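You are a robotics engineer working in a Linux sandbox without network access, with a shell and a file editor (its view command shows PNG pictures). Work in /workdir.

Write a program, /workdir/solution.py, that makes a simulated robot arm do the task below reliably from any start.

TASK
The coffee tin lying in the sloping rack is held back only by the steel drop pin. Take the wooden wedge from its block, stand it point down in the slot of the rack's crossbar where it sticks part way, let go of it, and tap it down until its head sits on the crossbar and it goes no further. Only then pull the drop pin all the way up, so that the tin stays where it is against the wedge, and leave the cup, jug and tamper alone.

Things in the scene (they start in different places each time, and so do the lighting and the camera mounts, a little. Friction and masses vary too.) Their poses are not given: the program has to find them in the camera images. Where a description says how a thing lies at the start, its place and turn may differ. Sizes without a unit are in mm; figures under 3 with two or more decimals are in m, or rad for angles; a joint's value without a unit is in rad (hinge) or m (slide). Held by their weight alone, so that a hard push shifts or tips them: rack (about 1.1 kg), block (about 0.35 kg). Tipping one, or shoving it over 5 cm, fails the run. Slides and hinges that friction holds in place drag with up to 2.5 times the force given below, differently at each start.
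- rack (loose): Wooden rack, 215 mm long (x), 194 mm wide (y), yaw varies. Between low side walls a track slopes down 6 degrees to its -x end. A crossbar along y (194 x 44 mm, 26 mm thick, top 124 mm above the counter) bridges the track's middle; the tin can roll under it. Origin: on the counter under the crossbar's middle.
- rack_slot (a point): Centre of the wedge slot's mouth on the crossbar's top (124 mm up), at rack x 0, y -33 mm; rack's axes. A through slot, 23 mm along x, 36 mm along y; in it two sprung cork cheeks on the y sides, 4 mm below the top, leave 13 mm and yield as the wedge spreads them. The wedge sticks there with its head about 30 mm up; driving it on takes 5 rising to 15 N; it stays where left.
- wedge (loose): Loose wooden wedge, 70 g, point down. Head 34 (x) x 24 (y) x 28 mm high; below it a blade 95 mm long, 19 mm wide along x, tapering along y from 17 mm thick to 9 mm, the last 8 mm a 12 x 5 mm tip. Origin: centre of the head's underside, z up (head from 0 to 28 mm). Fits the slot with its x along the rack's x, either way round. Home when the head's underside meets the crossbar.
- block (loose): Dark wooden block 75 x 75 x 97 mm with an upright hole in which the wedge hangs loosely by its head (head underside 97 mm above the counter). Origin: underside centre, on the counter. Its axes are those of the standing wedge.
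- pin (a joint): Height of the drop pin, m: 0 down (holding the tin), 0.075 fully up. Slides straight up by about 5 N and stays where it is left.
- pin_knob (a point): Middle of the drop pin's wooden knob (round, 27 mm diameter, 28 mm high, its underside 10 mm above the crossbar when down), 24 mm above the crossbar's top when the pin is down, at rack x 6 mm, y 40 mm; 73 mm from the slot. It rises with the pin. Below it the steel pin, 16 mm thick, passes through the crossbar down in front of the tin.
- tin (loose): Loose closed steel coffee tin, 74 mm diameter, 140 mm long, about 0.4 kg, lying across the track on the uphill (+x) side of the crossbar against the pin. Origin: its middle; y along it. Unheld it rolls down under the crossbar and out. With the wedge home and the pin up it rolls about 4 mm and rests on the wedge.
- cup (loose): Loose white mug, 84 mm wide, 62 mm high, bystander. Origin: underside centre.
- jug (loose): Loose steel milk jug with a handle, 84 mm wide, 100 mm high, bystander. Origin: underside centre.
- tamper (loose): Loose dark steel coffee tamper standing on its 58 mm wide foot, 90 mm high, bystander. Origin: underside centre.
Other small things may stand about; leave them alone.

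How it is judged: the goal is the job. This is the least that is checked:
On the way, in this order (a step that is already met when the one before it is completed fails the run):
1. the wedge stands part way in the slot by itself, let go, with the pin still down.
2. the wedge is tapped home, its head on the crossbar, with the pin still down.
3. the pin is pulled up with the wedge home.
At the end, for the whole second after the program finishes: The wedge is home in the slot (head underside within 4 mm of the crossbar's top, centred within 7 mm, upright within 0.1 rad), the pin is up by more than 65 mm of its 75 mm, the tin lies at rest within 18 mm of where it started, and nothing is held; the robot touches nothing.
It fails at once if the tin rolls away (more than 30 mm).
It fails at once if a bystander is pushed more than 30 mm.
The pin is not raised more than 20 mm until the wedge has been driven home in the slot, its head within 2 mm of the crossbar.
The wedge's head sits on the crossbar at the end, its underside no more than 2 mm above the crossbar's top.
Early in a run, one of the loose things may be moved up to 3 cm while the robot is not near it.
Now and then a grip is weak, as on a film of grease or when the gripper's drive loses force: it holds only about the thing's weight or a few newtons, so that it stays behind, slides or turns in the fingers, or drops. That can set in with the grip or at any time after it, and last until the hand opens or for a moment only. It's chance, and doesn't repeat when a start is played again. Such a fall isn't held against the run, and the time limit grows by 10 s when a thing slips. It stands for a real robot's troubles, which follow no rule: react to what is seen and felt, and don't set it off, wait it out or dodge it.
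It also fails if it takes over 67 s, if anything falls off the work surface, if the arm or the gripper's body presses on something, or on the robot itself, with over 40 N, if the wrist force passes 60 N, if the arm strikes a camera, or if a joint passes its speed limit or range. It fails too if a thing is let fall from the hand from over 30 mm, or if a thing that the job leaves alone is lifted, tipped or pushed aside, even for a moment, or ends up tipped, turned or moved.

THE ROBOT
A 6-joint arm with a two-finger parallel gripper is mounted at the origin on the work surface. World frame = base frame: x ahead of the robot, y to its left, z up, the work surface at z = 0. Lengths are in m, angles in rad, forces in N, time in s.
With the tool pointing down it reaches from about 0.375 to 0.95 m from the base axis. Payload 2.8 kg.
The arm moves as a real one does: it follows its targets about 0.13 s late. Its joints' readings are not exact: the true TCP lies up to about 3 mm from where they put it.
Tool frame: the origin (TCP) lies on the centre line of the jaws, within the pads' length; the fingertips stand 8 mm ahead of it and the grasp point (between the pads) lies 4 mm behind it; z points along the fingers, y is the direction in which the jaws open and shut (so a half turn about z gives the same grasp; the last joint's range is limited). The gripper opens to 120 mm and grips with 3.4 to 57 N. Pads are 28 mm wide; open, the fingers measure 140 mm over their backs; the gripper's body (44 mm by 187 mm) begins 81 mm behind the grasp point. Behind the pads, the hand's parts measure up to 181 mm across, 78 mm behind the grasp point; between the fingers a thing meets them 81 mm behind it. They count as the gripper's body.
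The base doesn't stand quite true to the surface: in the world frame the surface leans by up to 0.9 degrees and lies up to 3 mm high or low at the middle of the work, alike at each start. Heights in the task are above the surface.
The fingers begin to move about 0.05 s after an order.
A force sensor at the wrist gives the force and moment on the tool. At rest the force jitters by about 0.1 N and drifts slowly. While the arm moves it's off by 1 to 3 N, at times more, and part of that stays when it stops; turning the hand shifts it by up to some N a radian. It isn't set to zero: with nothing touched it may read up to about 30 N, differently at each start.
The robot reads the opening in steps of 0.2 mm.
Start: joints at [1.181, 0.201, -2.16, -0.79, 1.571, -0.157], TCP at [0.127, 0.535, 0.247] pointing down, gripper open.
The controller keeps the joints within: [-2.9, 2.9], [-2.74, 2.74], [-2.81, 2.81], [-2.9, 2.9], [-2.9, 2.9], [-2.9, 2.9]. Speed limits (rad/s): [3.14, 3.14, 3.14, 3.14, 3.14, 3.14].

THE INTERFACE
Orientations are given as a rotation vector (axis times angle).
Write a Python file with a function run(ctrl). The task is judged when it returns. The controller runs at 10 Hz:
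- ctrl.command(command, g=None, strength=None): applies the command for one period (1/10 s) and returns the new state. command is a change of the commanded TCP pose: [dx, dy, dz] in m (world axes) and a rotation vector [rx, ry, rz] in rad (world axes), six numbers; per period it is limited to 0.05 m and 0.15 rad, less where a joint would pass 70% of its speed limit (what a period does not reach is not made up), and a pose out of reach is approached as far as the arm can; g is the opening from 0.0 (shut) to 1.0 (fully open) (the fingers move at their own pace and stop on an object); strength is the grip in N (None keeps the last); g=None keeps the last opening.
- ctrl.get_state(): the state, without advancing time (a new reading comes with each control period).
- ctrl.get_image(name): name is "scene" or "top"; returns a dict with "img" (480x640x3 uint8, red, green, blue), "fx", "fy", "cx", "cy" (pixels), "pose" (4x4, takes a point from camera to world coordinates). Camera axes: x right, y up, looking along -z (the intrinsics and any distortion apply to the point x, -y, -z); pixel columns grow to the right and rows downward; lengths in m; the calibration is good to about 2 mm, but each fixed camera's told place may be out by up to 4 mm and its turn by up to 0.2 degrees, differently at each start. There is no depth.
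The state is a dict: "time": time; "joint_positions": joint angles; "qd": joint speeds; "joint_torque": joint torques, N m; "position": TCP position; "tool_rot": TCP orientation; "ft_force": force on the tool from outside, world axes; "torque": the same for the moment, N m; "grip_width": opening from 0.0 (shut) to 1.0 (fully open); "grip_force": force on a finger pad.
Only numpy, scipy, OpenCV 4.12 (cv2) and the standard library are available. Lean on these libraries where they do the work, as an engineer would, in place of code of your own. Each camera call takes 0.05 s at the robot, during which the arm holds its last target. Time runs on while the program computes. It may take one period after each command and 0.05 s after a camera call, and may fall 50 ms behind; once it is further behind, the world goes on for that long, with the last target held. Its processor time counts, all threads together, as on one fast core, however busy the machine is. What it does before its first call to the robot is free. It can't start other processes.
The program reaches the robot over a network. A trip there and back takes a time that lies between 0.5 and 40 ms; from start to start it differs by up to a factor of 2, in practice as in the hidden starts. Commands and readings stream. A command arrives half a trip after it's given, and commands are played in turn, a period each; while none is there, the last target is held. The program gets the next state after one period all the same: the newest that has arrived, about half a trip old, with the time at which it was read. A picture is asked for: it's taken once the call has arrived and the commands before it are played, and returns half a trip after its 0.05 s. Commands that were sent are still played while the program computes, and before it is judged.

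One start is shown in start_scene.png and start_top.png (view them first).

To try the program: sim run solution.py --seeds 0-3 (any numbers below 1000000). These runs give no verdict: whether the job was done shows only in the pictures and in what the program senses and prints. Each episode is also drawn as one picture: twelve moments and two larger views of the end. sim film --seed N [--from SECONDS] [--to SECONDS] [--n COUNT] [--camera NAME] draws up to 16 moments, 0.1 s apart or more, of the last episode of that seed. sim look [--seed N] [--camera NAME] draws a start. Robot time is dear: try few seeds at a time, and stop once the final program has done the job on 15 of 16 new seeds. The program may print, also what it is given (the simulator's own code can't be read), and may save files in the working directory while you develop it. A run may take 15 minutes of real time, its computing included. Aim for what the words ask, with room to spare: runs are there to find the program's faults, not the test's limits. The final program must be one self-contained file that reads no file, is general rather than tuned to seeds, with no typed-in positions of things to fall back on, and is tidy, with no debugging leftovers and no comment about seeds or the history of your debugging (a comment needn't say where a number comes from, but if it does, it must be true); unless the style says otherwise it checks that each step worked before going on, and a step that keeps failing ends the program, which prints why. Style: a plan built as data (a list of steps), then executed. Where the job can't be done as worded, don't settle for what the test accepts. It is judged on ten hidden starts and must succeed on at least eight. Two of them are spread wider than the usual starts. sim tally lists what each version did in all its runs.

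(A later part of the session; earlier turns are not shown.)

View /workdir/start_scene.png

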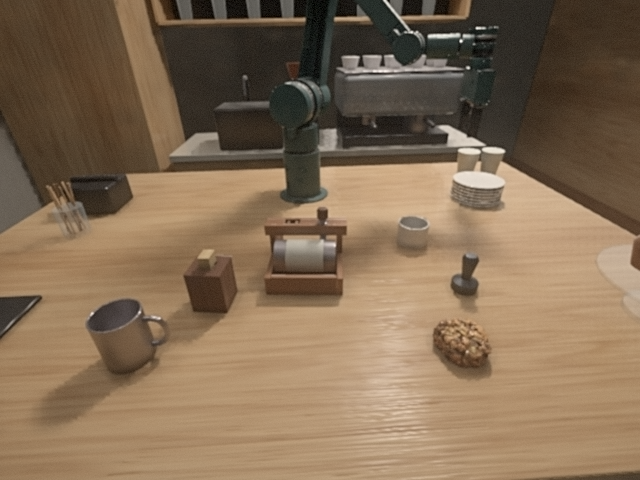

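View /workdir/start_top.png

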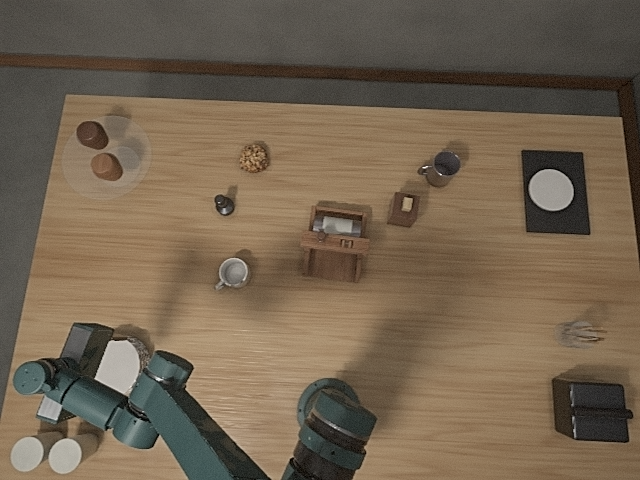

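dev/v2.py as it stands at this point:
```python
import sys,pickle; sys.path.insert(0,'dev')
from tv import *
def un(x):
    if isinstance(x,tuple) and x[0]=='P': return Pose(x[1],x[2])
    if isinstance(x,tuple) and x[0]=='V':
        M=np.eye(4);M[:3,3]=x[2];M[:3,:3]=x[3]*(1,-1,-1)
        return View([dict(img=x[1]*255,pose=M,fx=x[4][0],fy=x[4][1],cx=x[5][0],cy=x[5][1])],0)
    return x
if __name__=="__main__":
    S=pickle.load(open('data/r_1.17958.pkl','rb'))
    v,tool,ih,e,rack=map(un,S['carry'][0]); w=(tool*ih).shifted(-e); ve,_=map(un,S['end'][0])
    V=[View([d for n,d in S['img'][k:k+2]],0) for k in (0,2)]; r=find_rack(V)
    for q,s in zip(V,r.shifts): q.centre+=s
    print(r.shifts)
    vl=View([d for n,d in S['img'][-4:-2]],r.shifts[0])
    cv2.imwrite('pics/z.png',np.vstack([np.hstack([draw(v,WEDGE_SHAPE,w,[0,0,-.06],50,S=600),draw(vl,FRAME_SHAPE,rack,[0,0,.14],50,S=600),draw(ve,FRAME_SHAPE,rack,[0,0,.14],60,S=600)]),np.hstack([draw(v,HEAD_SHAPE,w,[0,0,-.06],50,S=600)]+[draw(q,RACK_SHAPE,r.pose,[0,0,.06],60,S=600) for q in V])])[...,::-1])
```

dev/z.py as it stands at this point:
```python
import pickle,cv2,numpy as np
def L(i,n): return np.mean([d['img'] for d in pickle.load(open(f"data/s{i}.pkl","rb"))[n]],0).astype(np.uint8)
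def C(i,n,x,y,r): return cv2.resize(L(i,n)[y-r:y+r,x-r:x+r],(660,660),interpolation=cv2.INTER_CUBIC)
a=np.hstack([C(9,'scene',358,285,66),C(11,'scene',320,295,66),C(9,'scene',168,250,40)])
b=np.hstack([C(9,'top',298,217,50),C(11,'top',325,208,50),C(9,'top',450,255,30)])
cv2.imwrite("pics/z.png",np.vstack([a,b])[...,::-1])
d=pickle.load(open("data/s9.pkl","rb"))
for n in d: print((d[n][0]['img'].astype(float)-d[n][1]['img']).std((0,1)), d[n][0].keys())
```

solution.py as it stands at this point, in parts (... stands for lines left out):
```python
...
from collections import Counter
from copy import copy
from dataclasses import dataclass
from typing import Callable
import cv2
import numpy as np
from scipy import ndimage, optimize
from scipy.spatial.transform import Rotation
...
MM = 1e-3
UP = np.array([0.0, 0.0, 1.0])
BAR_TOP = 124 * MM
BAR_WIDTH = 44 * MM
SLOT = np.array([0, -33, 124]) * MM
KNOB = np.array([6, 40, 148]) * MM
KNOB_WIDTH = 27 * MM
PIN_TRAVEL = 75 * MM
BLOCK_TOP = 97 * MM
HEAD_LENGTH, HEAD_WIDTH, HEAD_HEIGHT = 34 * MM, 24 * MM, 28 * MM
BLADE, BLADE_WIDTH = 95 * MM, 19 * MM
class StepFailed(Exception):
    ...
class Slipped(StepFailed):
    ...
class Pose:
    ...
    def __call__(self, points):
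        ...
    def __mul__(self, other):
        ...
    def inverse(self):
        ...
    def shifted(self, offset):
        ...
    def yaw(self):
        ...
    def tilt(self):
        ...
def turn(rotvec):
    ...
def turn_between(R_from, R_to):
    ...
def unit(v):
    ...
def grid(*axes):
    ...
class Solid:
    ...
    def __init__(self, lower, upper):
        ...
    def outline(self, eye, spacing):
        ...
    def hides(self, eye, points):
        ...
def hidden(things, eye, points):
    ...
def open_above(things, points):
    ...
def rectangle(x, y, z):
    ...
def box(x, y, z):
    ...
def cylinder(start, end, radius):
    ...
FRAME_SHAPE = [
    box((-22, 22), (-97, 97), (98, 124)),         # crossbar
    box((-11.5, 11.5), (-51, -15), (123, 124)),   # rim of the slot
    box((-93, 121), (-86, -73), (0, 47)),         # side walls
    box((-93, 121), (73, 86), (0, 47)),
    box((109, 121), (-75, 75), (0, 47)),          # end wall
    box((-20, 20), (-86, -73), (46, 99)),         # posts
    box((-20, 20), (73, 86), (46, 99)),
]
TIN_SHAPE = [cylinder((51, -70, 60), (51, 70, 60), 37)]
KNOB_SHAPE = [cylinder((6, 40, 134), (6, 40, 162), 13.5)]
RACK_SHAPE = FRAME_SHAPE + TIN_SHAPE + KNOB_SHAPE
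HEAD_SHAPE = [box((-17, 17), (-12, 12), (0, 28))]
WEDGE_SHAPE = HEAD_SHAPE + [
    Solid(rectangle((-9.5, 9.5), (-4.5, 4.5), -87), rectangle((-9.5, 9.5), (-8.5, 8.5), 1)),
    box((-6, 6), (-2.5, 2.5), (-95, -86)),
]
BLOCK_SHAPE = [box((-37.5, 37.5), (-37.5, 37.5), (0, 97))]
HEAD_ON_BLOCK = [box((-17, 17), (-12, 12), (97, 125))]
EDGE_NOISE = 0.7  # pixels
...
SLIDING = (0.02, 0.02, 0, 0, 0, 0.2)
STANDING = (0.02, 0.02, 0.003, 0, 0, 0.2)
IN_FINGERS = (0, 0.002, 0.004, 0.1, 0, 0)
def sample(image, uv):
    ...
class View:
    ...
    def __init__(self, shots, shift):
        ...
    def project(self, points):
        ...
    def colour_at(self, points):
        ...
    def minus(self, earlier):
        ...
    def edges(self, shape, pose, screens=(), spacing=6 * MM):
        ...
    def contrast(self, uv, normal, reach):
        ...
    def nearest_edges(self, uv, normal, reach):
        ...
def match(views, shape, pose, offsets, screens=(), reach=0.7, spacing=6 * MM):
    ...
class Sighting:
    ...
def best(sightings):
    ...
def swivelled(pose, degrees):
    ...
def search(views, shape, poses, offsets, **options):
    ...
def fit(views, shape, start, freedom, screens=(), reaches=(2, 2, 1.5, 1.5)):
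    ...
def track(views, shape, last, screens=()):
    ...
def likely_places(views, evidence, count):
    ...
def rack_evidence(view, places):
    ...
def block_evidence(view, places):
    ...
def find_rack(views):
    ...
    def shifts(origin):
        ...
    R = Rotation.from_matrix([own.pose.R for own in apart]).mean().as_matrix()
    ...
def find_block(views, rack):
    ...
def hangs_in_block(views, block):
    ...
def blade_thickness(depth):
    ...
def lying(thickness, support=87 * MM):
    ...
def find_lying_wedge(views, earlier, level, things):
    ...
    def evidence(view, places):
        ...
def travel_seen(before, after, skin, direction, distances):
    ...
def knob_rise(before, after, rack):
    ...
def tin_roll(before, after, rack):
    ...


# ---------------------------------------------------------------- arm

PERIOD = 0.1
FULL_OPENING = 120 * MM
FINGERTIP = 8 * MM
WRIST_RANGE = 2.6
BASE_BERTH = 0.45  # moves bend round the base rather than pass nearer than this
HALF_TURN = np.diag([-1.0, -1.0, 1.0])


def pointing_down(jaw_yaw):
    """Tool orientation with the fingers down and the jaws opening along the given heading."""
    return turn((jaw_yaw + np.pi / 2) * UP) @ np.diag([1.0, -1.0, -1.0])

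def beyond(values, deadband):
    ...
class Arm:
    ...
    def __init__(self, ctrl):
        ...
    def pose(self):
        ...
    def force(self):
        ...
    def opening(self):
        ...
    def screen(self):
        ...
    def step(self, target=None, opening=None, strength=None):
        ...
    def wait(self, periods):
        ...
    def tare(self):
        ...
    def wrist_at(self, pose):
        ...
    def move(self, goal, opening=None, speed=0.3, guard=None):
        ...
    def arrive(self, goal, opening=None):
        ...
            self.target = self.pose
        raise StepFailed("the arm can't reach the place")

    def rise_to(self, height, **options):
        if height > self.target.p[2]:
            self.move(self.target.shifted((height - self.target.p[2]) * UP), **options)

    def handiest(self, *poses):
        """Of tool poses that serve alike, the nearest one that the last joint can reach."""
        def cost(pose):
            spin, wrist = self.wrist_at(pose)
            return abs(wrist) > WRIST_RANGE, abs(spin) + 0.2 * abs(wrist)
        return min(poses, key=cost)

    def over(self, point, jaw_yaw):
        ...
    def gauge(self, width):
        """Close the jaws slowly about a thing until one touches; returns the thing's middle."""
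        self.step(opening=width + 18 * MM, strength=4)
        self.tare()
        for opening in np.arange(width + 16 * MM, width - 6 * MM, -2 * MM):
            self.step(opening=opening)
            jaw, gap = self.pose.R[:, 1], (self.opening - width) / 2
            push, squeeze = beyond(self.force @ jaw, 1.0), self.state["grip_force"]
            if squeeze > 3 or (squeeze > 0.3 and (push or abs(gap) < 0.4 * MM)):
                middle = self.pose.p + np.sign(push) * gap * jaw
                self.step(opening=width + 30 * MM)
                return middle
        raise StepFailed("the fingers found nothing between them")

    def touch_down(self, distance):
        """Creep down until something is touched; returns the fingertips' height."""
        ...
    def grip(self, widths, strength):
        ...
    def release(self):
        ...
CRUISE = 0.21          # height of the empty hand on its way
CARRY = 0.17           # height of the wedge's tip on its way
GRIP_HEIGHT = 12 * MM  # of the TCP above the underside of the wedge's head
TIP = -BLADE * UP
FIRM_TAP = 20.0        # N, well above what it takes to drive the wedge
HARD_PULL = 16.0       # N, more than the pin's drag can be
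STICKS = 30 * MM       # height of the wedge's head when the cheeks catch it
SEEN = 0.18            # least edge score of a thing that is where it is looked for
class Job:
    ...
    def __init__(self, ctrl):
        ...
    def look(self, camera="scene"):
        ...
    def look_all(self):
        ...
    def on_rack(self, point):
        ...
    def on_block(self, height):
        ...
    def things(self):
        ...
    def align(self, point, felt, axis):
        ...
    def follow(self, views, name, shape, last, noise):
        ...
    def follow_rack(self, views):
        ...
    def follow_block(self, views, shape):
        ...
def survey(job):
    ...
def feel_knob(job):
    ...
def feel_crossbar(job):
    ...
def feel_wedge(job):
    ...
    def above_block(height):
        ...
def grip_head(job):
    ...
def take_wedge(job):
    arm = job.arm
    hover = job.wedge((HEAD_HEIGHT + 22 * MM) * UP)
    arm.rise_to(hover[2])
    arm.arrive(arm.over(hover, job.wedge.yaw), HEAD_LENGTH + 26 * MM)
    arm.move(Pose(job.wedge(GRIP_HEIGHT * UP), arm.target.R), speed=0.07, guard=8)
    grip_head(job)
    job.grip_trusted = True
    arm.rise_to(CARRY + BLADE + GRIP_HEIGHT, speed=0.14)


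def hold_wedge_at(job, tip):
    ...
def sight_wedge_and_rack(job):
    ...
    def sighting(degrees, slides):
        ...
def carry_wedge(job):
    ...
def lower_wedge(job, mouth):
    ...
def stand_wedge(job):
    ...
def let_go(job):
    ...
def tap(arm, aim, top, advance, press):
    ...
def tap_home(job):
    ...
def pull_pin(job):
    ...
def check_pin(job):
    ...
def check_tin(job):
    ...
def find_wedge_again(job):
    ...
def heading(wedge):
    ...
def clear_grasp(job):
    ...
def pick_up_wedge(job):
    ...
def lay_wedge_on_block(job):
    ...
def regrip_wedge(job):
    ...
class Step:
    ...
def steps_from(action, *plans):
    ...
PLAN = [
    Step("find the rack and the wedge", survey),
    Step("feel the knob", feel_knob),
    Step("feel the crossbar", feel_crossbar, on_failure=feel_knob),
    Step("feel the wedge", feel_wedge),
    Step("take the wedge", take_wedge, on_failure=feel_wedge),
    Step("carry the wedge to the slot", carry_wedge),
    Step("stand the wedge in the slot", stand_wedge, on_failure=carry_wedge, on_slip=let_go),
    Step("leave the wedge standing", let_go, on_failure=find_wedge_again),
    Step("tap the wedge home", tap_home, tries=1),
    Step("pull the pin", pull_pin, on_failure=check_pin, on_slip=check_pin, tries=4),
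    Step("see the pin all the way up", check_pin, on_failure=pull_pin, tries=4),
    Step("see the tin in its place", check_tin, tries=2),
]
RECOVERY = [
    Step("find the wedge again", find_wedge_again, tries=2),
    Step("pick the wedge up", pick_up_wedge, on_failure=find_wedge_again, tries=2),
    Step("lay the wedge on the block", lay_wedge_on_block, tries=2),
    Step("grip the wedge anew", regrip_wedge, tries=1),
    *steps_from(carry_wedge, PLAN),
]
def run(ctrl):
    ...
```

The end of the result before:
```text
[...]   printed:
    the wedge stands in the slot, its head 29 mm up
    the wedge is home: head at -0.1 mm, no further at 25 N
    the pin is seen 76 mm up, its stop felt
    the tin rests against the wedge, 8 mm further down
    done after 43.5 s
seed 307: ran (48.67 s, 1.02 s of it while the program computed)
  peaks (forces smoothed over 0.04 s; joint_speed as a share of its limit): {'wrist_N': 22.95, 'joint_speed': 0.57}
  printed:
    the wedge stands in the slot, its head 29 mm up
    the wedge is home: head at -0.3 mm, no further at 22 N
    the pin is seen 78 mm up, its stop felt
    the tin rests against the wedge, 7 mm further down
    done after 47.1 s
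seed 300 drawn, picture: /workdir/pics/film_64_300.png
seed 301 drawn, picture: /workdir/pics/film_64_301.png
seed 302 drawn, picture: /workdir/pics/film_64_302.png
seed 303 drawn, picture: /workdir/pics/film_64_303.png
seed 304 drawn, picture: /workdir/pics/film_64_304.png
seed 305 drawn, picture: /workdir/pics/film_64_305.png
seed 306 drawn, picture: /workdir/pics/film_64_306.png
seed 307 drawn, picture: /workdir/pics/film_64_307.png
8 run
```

```bash
cd /workdir; sim run solution.py --seeds 308-315 | tee dev/f3.txt; sim tally; python3 -c "
import cv2,re,numpy as np
F=re.findall(r'picture: (\S+)',open('dev/f2.txt').read()+open('dev/f3.txt').read())
I=[cv2.resize(cv2.imread(f)[810:1050,700:1100],None,fx=1.3,fy=1.3,interpolation=cv2.INTER_CUBIC) for f in F]
cv2.imwrite('pics/z.png',np.vstack([np.hstack(I[r*4:r*4+4]) for r in range(4)]))"
```

View /workdir/pics/z.png

```text
seed 308: ran (47.58 s, 1.04 s of it while the program computed)
  peaks (forces smoothed over 0.04 s; joint_speed as a share of its limit): {'wrist_N': 19.48, 'joint_speed': 0.46}
  printed:
    weak grip: 12 N of 52 N
    the wedge stands in the slot, its head 29 mm up
    the wedge is home: head at -0.3 mm, no further at 21 N
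    the pin is seen 75 mm up, its stop felt
    the tin rests against the wedge, 8 mm further down
    done after 46.0 s
seed 309: ran (45.61 s, 1.03 s of it while the program computed)
  peaks (forces smoothed over 0.04 s; joint_speed as a share of its limit): {'wrist_N': 23.68, 'joint_speed': 0.55}
  printed:
    the wedge stands in the slot, its head 28 mm up
    the wedge is home: head at -0.2 mm, no further at 22 N
    the pin is seen 75 mm up, its stop felt
    the tin rests against the wedge, 7 mm further down
    done after 44.1 s
seed 310: ran (46.13 s, 0.99 s of it while the program computed)
  peaks (forces smoothed over 0.04 s; joint_speed as a share of its limit): {'wrist_N': 23.2, 'joint_speed': 0.64}
  printed:
    the wedge stands in the slot, its head 28 mm up
    the wedge is home: head at -0.2 mm, no further at 21 N
    the pin is seen 75 mm up, its stop felt
    the tin rests against the wedge, 5 mm further down
    done after 44.6 s
seed 311: ran (44.16 s, 1.1 s of it while the program computed)
  peaks (forces smoothed over 0.04 s; joint_speed as a share of its limit): {'wrist_N': 22.13, 'joint_speed': 0.44}
  printed:
    the wedge stands in the slot, its head 28 mm up
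    the wedge is home: head at -0.2 mm, no further at 21 N
    the pin is seen 75 mm up, its stop felt
    the tin rests against the wedge, 7 mm further down
    done after 42.6 s
seed 312: ran (43.99 s, 1.04 s of it while the program computed)
  peaks (forces smoothed over 0.04 s; joint_speed as a share of its limit): {'wrist_N': 29.28, 'joint_speed': 0.48}
  printed:
    weak grip: 12 N of 52 N
    the wedge stands in the slot, its head 27 mm up
    the wedge is home: head at -0.2 mm, no further at 21 N
    the pin is seen 75 mm up, its stop felt
    the tin rests against the wedge, 6 mm further down
    done after 42.5 s
seed 313: ran (48.76 s, 1.0 s of it while the program computed)
  peaks (forces smoothed over 0.04 s; joint_speed as a share of its limit): {'wrist_N': 22.96, 'joint_speed': 0.57}
  printed:
    the wedge stands in the slot, its head 29 mm up
    the wedge is home: head at -0.2 mm, no further at 21 N
    the pin is seen 75 mm up, its stop felt
    the tin rests against the wedge, 5 mm further down
    done after 47.2 s
seed 314: ran (44.17 s, 1.02 s of it while the program computed)
  peaks (forces smoothed over 0.04 s; joint_speed as a share of its limit): {'wrist_N': 24.27, 'joint_speed': 0.59}
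  printed:
    the wedge stands in the slot, its head 30 mm up
    the wedge is home: head at -0.2 mm, no further at 21 N
    the pin is seen 78 mm up, its stop felt
    the tin rests against the wedge, 7 mm further down
    done after 42.6 s
seed 315: ran (44.87 s, 1.04 s of it while the program computed)
  peaks (forces smoothed over 0.04 s; joint_speed as a share of its limit): {'wrist_N': 22.83, 'joint_speed': 0.47}
  printed:
    the wedge stands in the slot, its head 29 mm up
    the wedge is home: head at -0.2 mm, no further at 22 N
    the pin is seen 77 mm up, its stop felt
    the tin rests against the wedge, 7 mm further down
    done after 43.3 s
seed 308 drawn, picture: /workdir/pics/film_72_308.png
seed 309 drawn, picture: /workdir/pics/film_72_309.png
seed 310 drawn, picture: /workdir/pics/film_72_310.png
seed 311 drawn, picture: /workdir/pics/film_72_311.png
seed 312 drawn, picture: /workdir/pics/film_72_312.png
seed 313 drawn, picture: /workdir/pics/film_72_313.png
seed 314 drawn, picture: /workdir/pics/film_72_314.png
seed 315 drawn, picture: /workdir/pics/film_72_315.png
8 run
versions 1-1: 4 runs
version 2, dev/grab.py: 12 runs, on seeds 4-15; peak wrist force 0 N, highest fall 0 mm, largest shift of a thing to be left alone 0 mm
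version 3, dev/exp.py: 1 runs, on seeds 0; peak wrist force 16 N, highest fall 86 mm, largest shift of a thing to be left alone 7 mm
version 4, dev/exp.py: 1 runs, on seeds 0; peak wrist force 21 N, highest fall 0 mm, largest shift of a thing to be left alone 5 mm
version 5, dev/exp.py: 8 runs, on seeds 1-8; peak wrist force 33 N, highest fall 0 mm, largest shift of a thing to be left alone 15 mm
version 6, dev/exp.py: 5 runs, on seeds 1-3,5,8; peak wrist force 62 N, highest fall 150 mm, largest shift of a thing to be left alone 13 mm
version 7, dev/exp.py: 4 runs, on seeds 1,4,6-7; peak wrist force 32 N, highest fall 122 mm, largest shift of a thing to be left alone 13 mm
version 8, solution.py: 8 runs, on seeds 100-107; peak wrist force 29 N, highest fall 0 mm, largest shift of a thing to be left alone 14 mm
version 9, solution.py: 8 runs, on seeds 200-207; peak wrist force 26 N, highest fall 54 mm, largest shift of a thing to be left alone 14 mm
version 10, dev/exp.py: 2 runs, on seeds 205,207; peak wrist force 26 N, highest fall 54 mm, largest shift of a thing to be left alone 14 mm
version 11, dev/exp.py: 1 runs, on seeds 205; peak wrist force 14 N, highest fall 0 mm, largest shift of a thing to be left alone 20 mm
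version 12, dev/exp.py: 2 runs, on seeds 205-206; peak wrist force 22 N, highest fall 0 mm, largest shift of a thing to be left alone 16 mm
version 13, solution.py as it stands: 16 runs, on seeds 300-315; peak wrist force 29 N, highest fall 0 mm, largest shift of a thing to be left alone 15 mm
```

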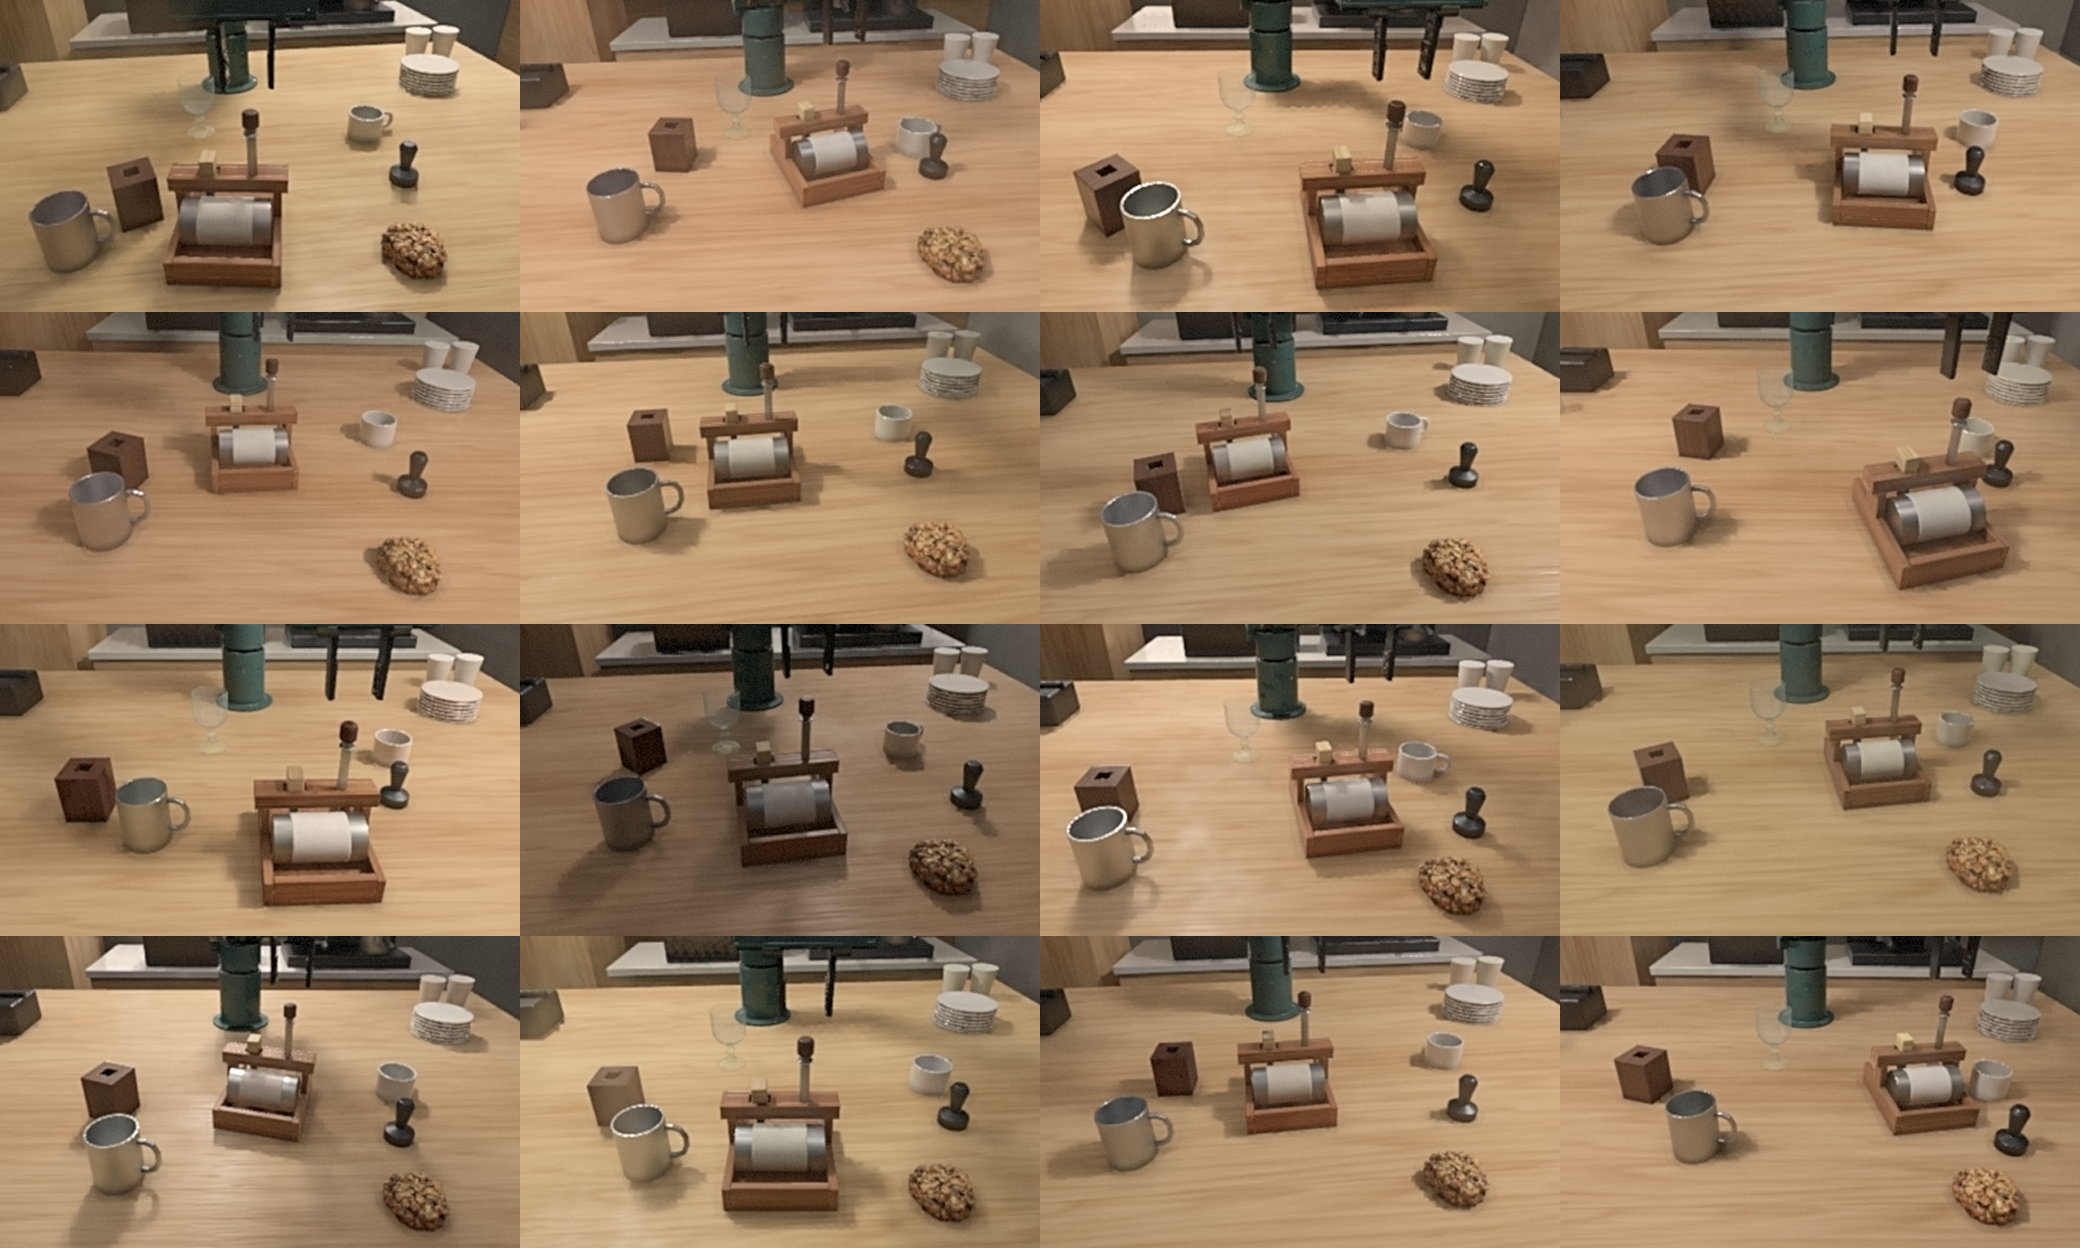

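```bash
cd /workdir; cat > dev/v7.py <<'E'
import sys,glob; sys.path.insert(0,'dev')
from v2 import *
T=[]
for f in sorted(glob.glob('data/r_*.pkl')):
    S=pickle.load(open(f,'rb')); I=[d for n,d in S['img']]; sc=[d for n,d in S['img'] if n=='scene']
    V=[View(I[0:2],0),View(I[2:4],0)]; r,sh=find_rack(V)
    for v,s in zip(V,sh): v.centre+=s
    b=find_block(V,r.pose).pose; e=View(sc[-2:],sh[0]); out=[]
    for shape,p in((BLOCK_SHAPE,b),(FRAME_SHAPE,r.pose)):
        scr=[(TIN_SHAPE,r.pose)]
        p0=track(V[:1],shape,p,scr).pose; p1=track([e],shape,p0,scr).pose
        out.append(np.r_[(p1.p-p0.p)[:2]*1e3,np.degrees(turn_between(p0.R,p1.R)[2])])
    st=S['st']; k=next(i for i,s in enumerate(st) if s['grip_force']>25 and abs(s['grip_width']*120-34)<2)
    tips=np.array([Pose(s['position'],turn(s['tool_rot']))([0,0,.1]) for s in st[k+2:k+12]])
    print(f,'block',out[0],'rack',out[1],'wander',np.linalg.norm((tips-tips[0])[:,:2],axis=1)*1e3)
    T.append(np.clip(128+3*255*(e.rgb-V[0].rgb),0,255).astype(np.uint8)[150:420,70:570])
T+=[T[0]*0]*(12-len(T))
cv2.imwrite('pics/z.png',np.vstack([np.hstack(T[r*4:r*4+4]) for r in range(3)])[...,::-1])
E
python3 dev/v7.py; sim film --seed 207 --from 16.5 --to 18 --n 8
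```

View /workdir/pics/z.png

```text
data/r_1.17415.pkl block [-1.6  0.5 -2.5] rack [-1.3  0.4  0.6] wander [0.  0.  0.5 3.1 3.7 5.9 5.7 5.4 5.1 4.8]
data/r_1.17586.pkl block [-1.2  2.5  1.6] rack [-12.2  -1.9  -1.2] wander [0.  0.  1.5 3.5 6.  7.4 7.  6.7 6.4 6.1]
data/r_1.17958.pkl block [2.7 2.6 0.6] rack [ 1.1 -1.2  3.2] wander [0.  0.  0.4 2.7 3.5 5.7 5.5 5.1 4.9 4.6]
data/r_1.18073.pkl block [-0.6  0.1 -1.8] rack [-0.2  0.1  0.7] wander [0.  0.  0.9 3.2 4.7 6.8 6.3 6.  5.7 5.4]
data/r_1.18130.pkl block [-3.4 -0.1 -0.2] rack [-0.9  2.  -0.6] wander [0.  0.  0.1 3.2 3.  4.6 5.7 5.3 5.2 5. ]
data/r_1.18488.pkl block [-3.   0.5  3.3] rack [-0.7  1.  -0.2] wander [0.  0.2 0.6 3.4 3.6 5.8 5.8 5.3 5.1 4.8]
data/r_1.18930.pkl block [-0.7  0.1  0.3] rack [-3.8  3.4 -1.2] wander [0.  0.  0.3 2.6 3.1 5.6 6.3 5.9 5.7 5.5]
data/r_1.19581.pkl block [ 0.2  2.6 -0.2] rack [-1.8  0.7  0.2] wander [0.  0.  1.7 3.6 6.  7.8 7.3 7.  6.7 6.4]
data/r_1.19804.pkl block [-3.3  1.8  0.3] rack [-2.5  0.3  0.2] wander [0.  0.  0.3 2.8 3.2 5.6 6.  5.8 5.6 5.3]
data/r_1.19946.pkl block [-0.7  3.   0.4] rack [0.7 0.1 0.3] wander [0.  0.  1.5 3.4 5.4 8.  7.3 7.  6.8 4.9]
data/r_1.20160.pkl block [-5.7  2.9  2. ] rack [-2.7  0.6  0.3] wander [0.  0.  2.  3.6 7.1 7.8 7.5 7.2 6.8 6.6]
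data/r_1.21152.pkl block [-5.9  4.3 -1.3] rack [-1.5  1.7  0.2] wander [0.  0.  0.8 3.9 4.3 7.5 7.  6.7 6.4 6.1]
picture: /workdir/pics/part_1_207.png
```

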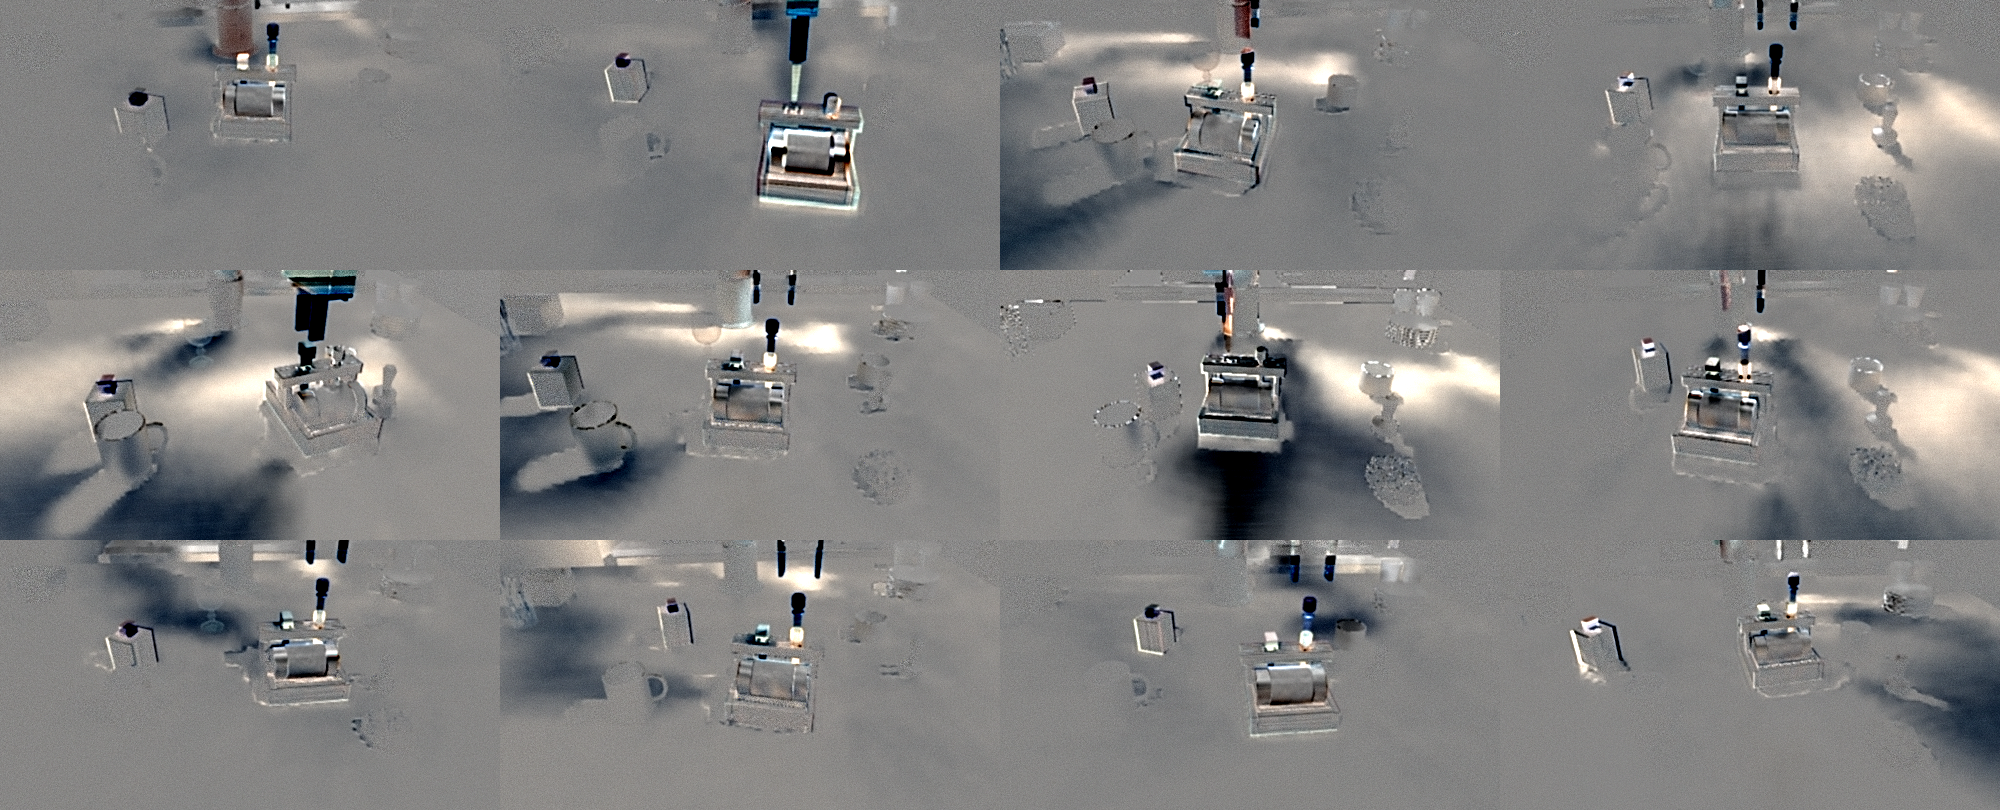

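View /workdir/pics/part_1_207.png

```bash
cd /workdir; python3 - <<'E'
def sub(a,b):
    global s
    assert a in s,a; s=s.replace(a,b)
s=open('dev/ctl.py').read()
sub('''                self.step(opening=width + 30 * MM)
                return middle
        raise StepFailed("the fingers found nothing between them")
''','''                break
        self.step(opening=width + 30 * MM)
        if middle is None:
            raise StepFailed("the fingers found nothing between them")
        return middle
''')
sub("        for opening in np.arange(width + 16","        middle = None\n        for opening in np.arange(width + 16")
sub("    def handiest(",'''    def draw_up(self, height):
        """Lift a thing straight out of a hole, leaning against the arm's sway toward its base."""
        start, outward = self.target, unit(self.target.p * (1, 1, 0))
        for u in np.linspace(0, 1, 17)[1:]:
            rise = u * u * (3 - 2 * u) * (height - start.p[2])
            self.step(start.shifted(rise * UP + min(1, 3.5 * u) * SWAY * outward))

    def handiest(''')
sub("arm.rise_to(CARRY + BLADE + GRIP_HEIGHT, speed=0.14)","arm.draw_up(CARRY + BLADE + GRIP_HEIGHT)")
sub("WRIST_RANGE = 2.6\n","WRIST_RANGE = 2.6\nSWAY = 5.5 * MM    # of the wedge's tip while the arm rises\n")
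open('dev/ctl.py','w').write(s)
E
rm data/r_*; (cat dev/vis.py dev/ctl.py dev/dbg.py; echo VERBOSE=0) > dev/exp.py; sim run dev/exp.py --seeds 8,207 | grep -E 'seed|the |done'| grep -v ==; python3 dev/v7.py; sim tally | tail -2
```

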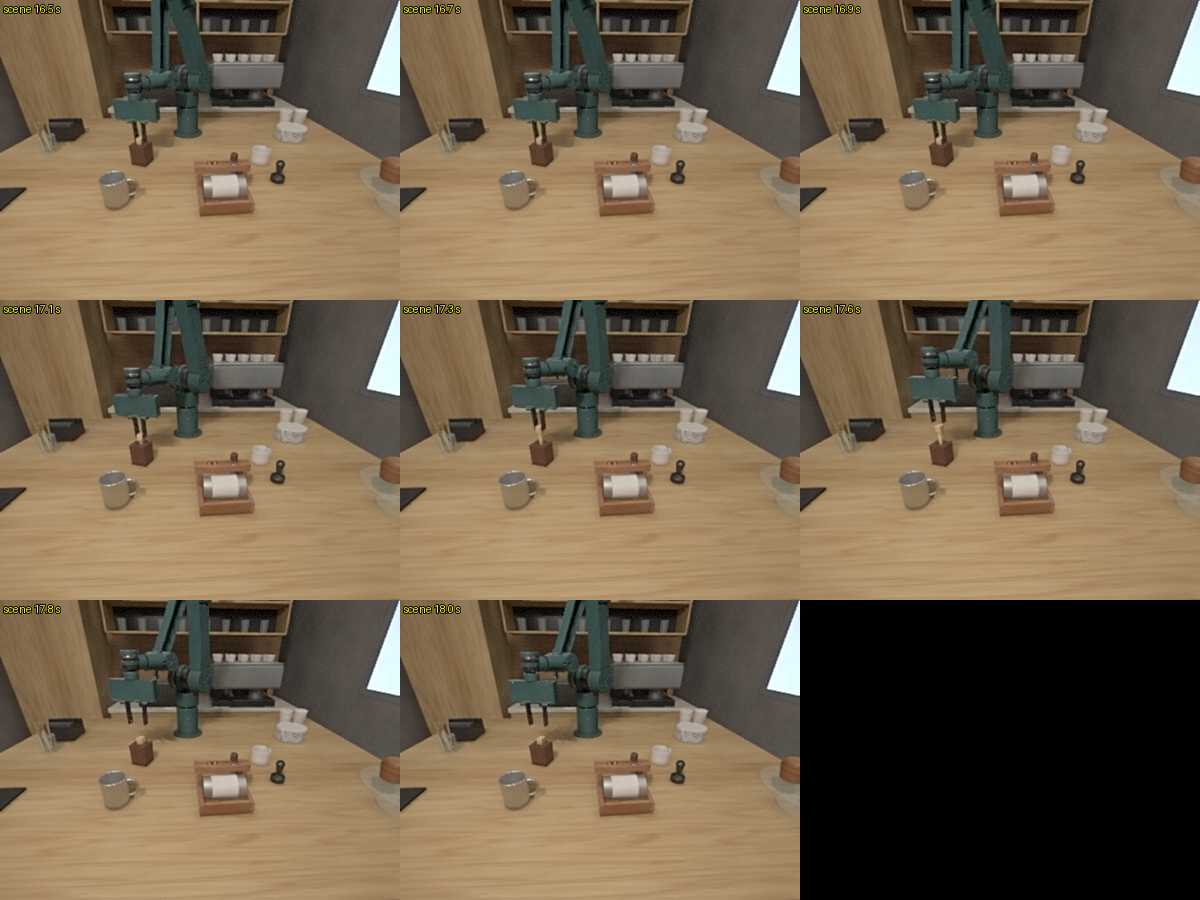

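```text
seed 8: ran (45.03 s, 0.99 s of it while the program computed)
    the wedge stands in the slot, its head 27 mm up
    the wedge is home: head at -0.2 mm, no further at 22 N
    the pin is seen 75 mm up, its stop felt
    the tin rests against the wedge, 6 mm further down
    done after 43.5 s
seed 207: ran (45.97 s, 1.02 s of it while the program computed)
    the block is now seen 5 mm from where it was
    the wedge stands in the slot, its head 28 mm up
    the wedge is home: head at -0.2 mm, no further at 22 N
    the pin is seen 78 mm up, its stop felt
    the tin rests against the wedge, 8 mm further down
    done after 44.4 s
seed 8 drawn, picture: /workdir/pics/film_74_8.png
seed 207 drawn, picture: /workdir/pics/film_74_207.png
data/r_1.20160.pkl block [-4.7  3.   0.9] rack [-2.7  0.8  0.3] wander [0.  0.  0.2 6.  4.4 3.2 2.4 2.2 2.1 2. ]
data/r_1.21152.pkl block [-3.4  2.6 -1.3] rack [-2.   1.2  0.2] wander [0.  0.6 1.5 1.5 1.6 1.6 1.5 1.5 1.2 1.2]
version 13, solution.py as it stands: 16 runs, on seeds 300-315; peak wrist force 29 N, highest fall 0 mm, largest shift of a thing to be left alone 15 mm
version 14, dev/exp.py: 2 runs, on seeds 8,207; peak wrist force 27 N, highest fall 0 mm, largest shift of a thing to be left alone 15 mm
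```

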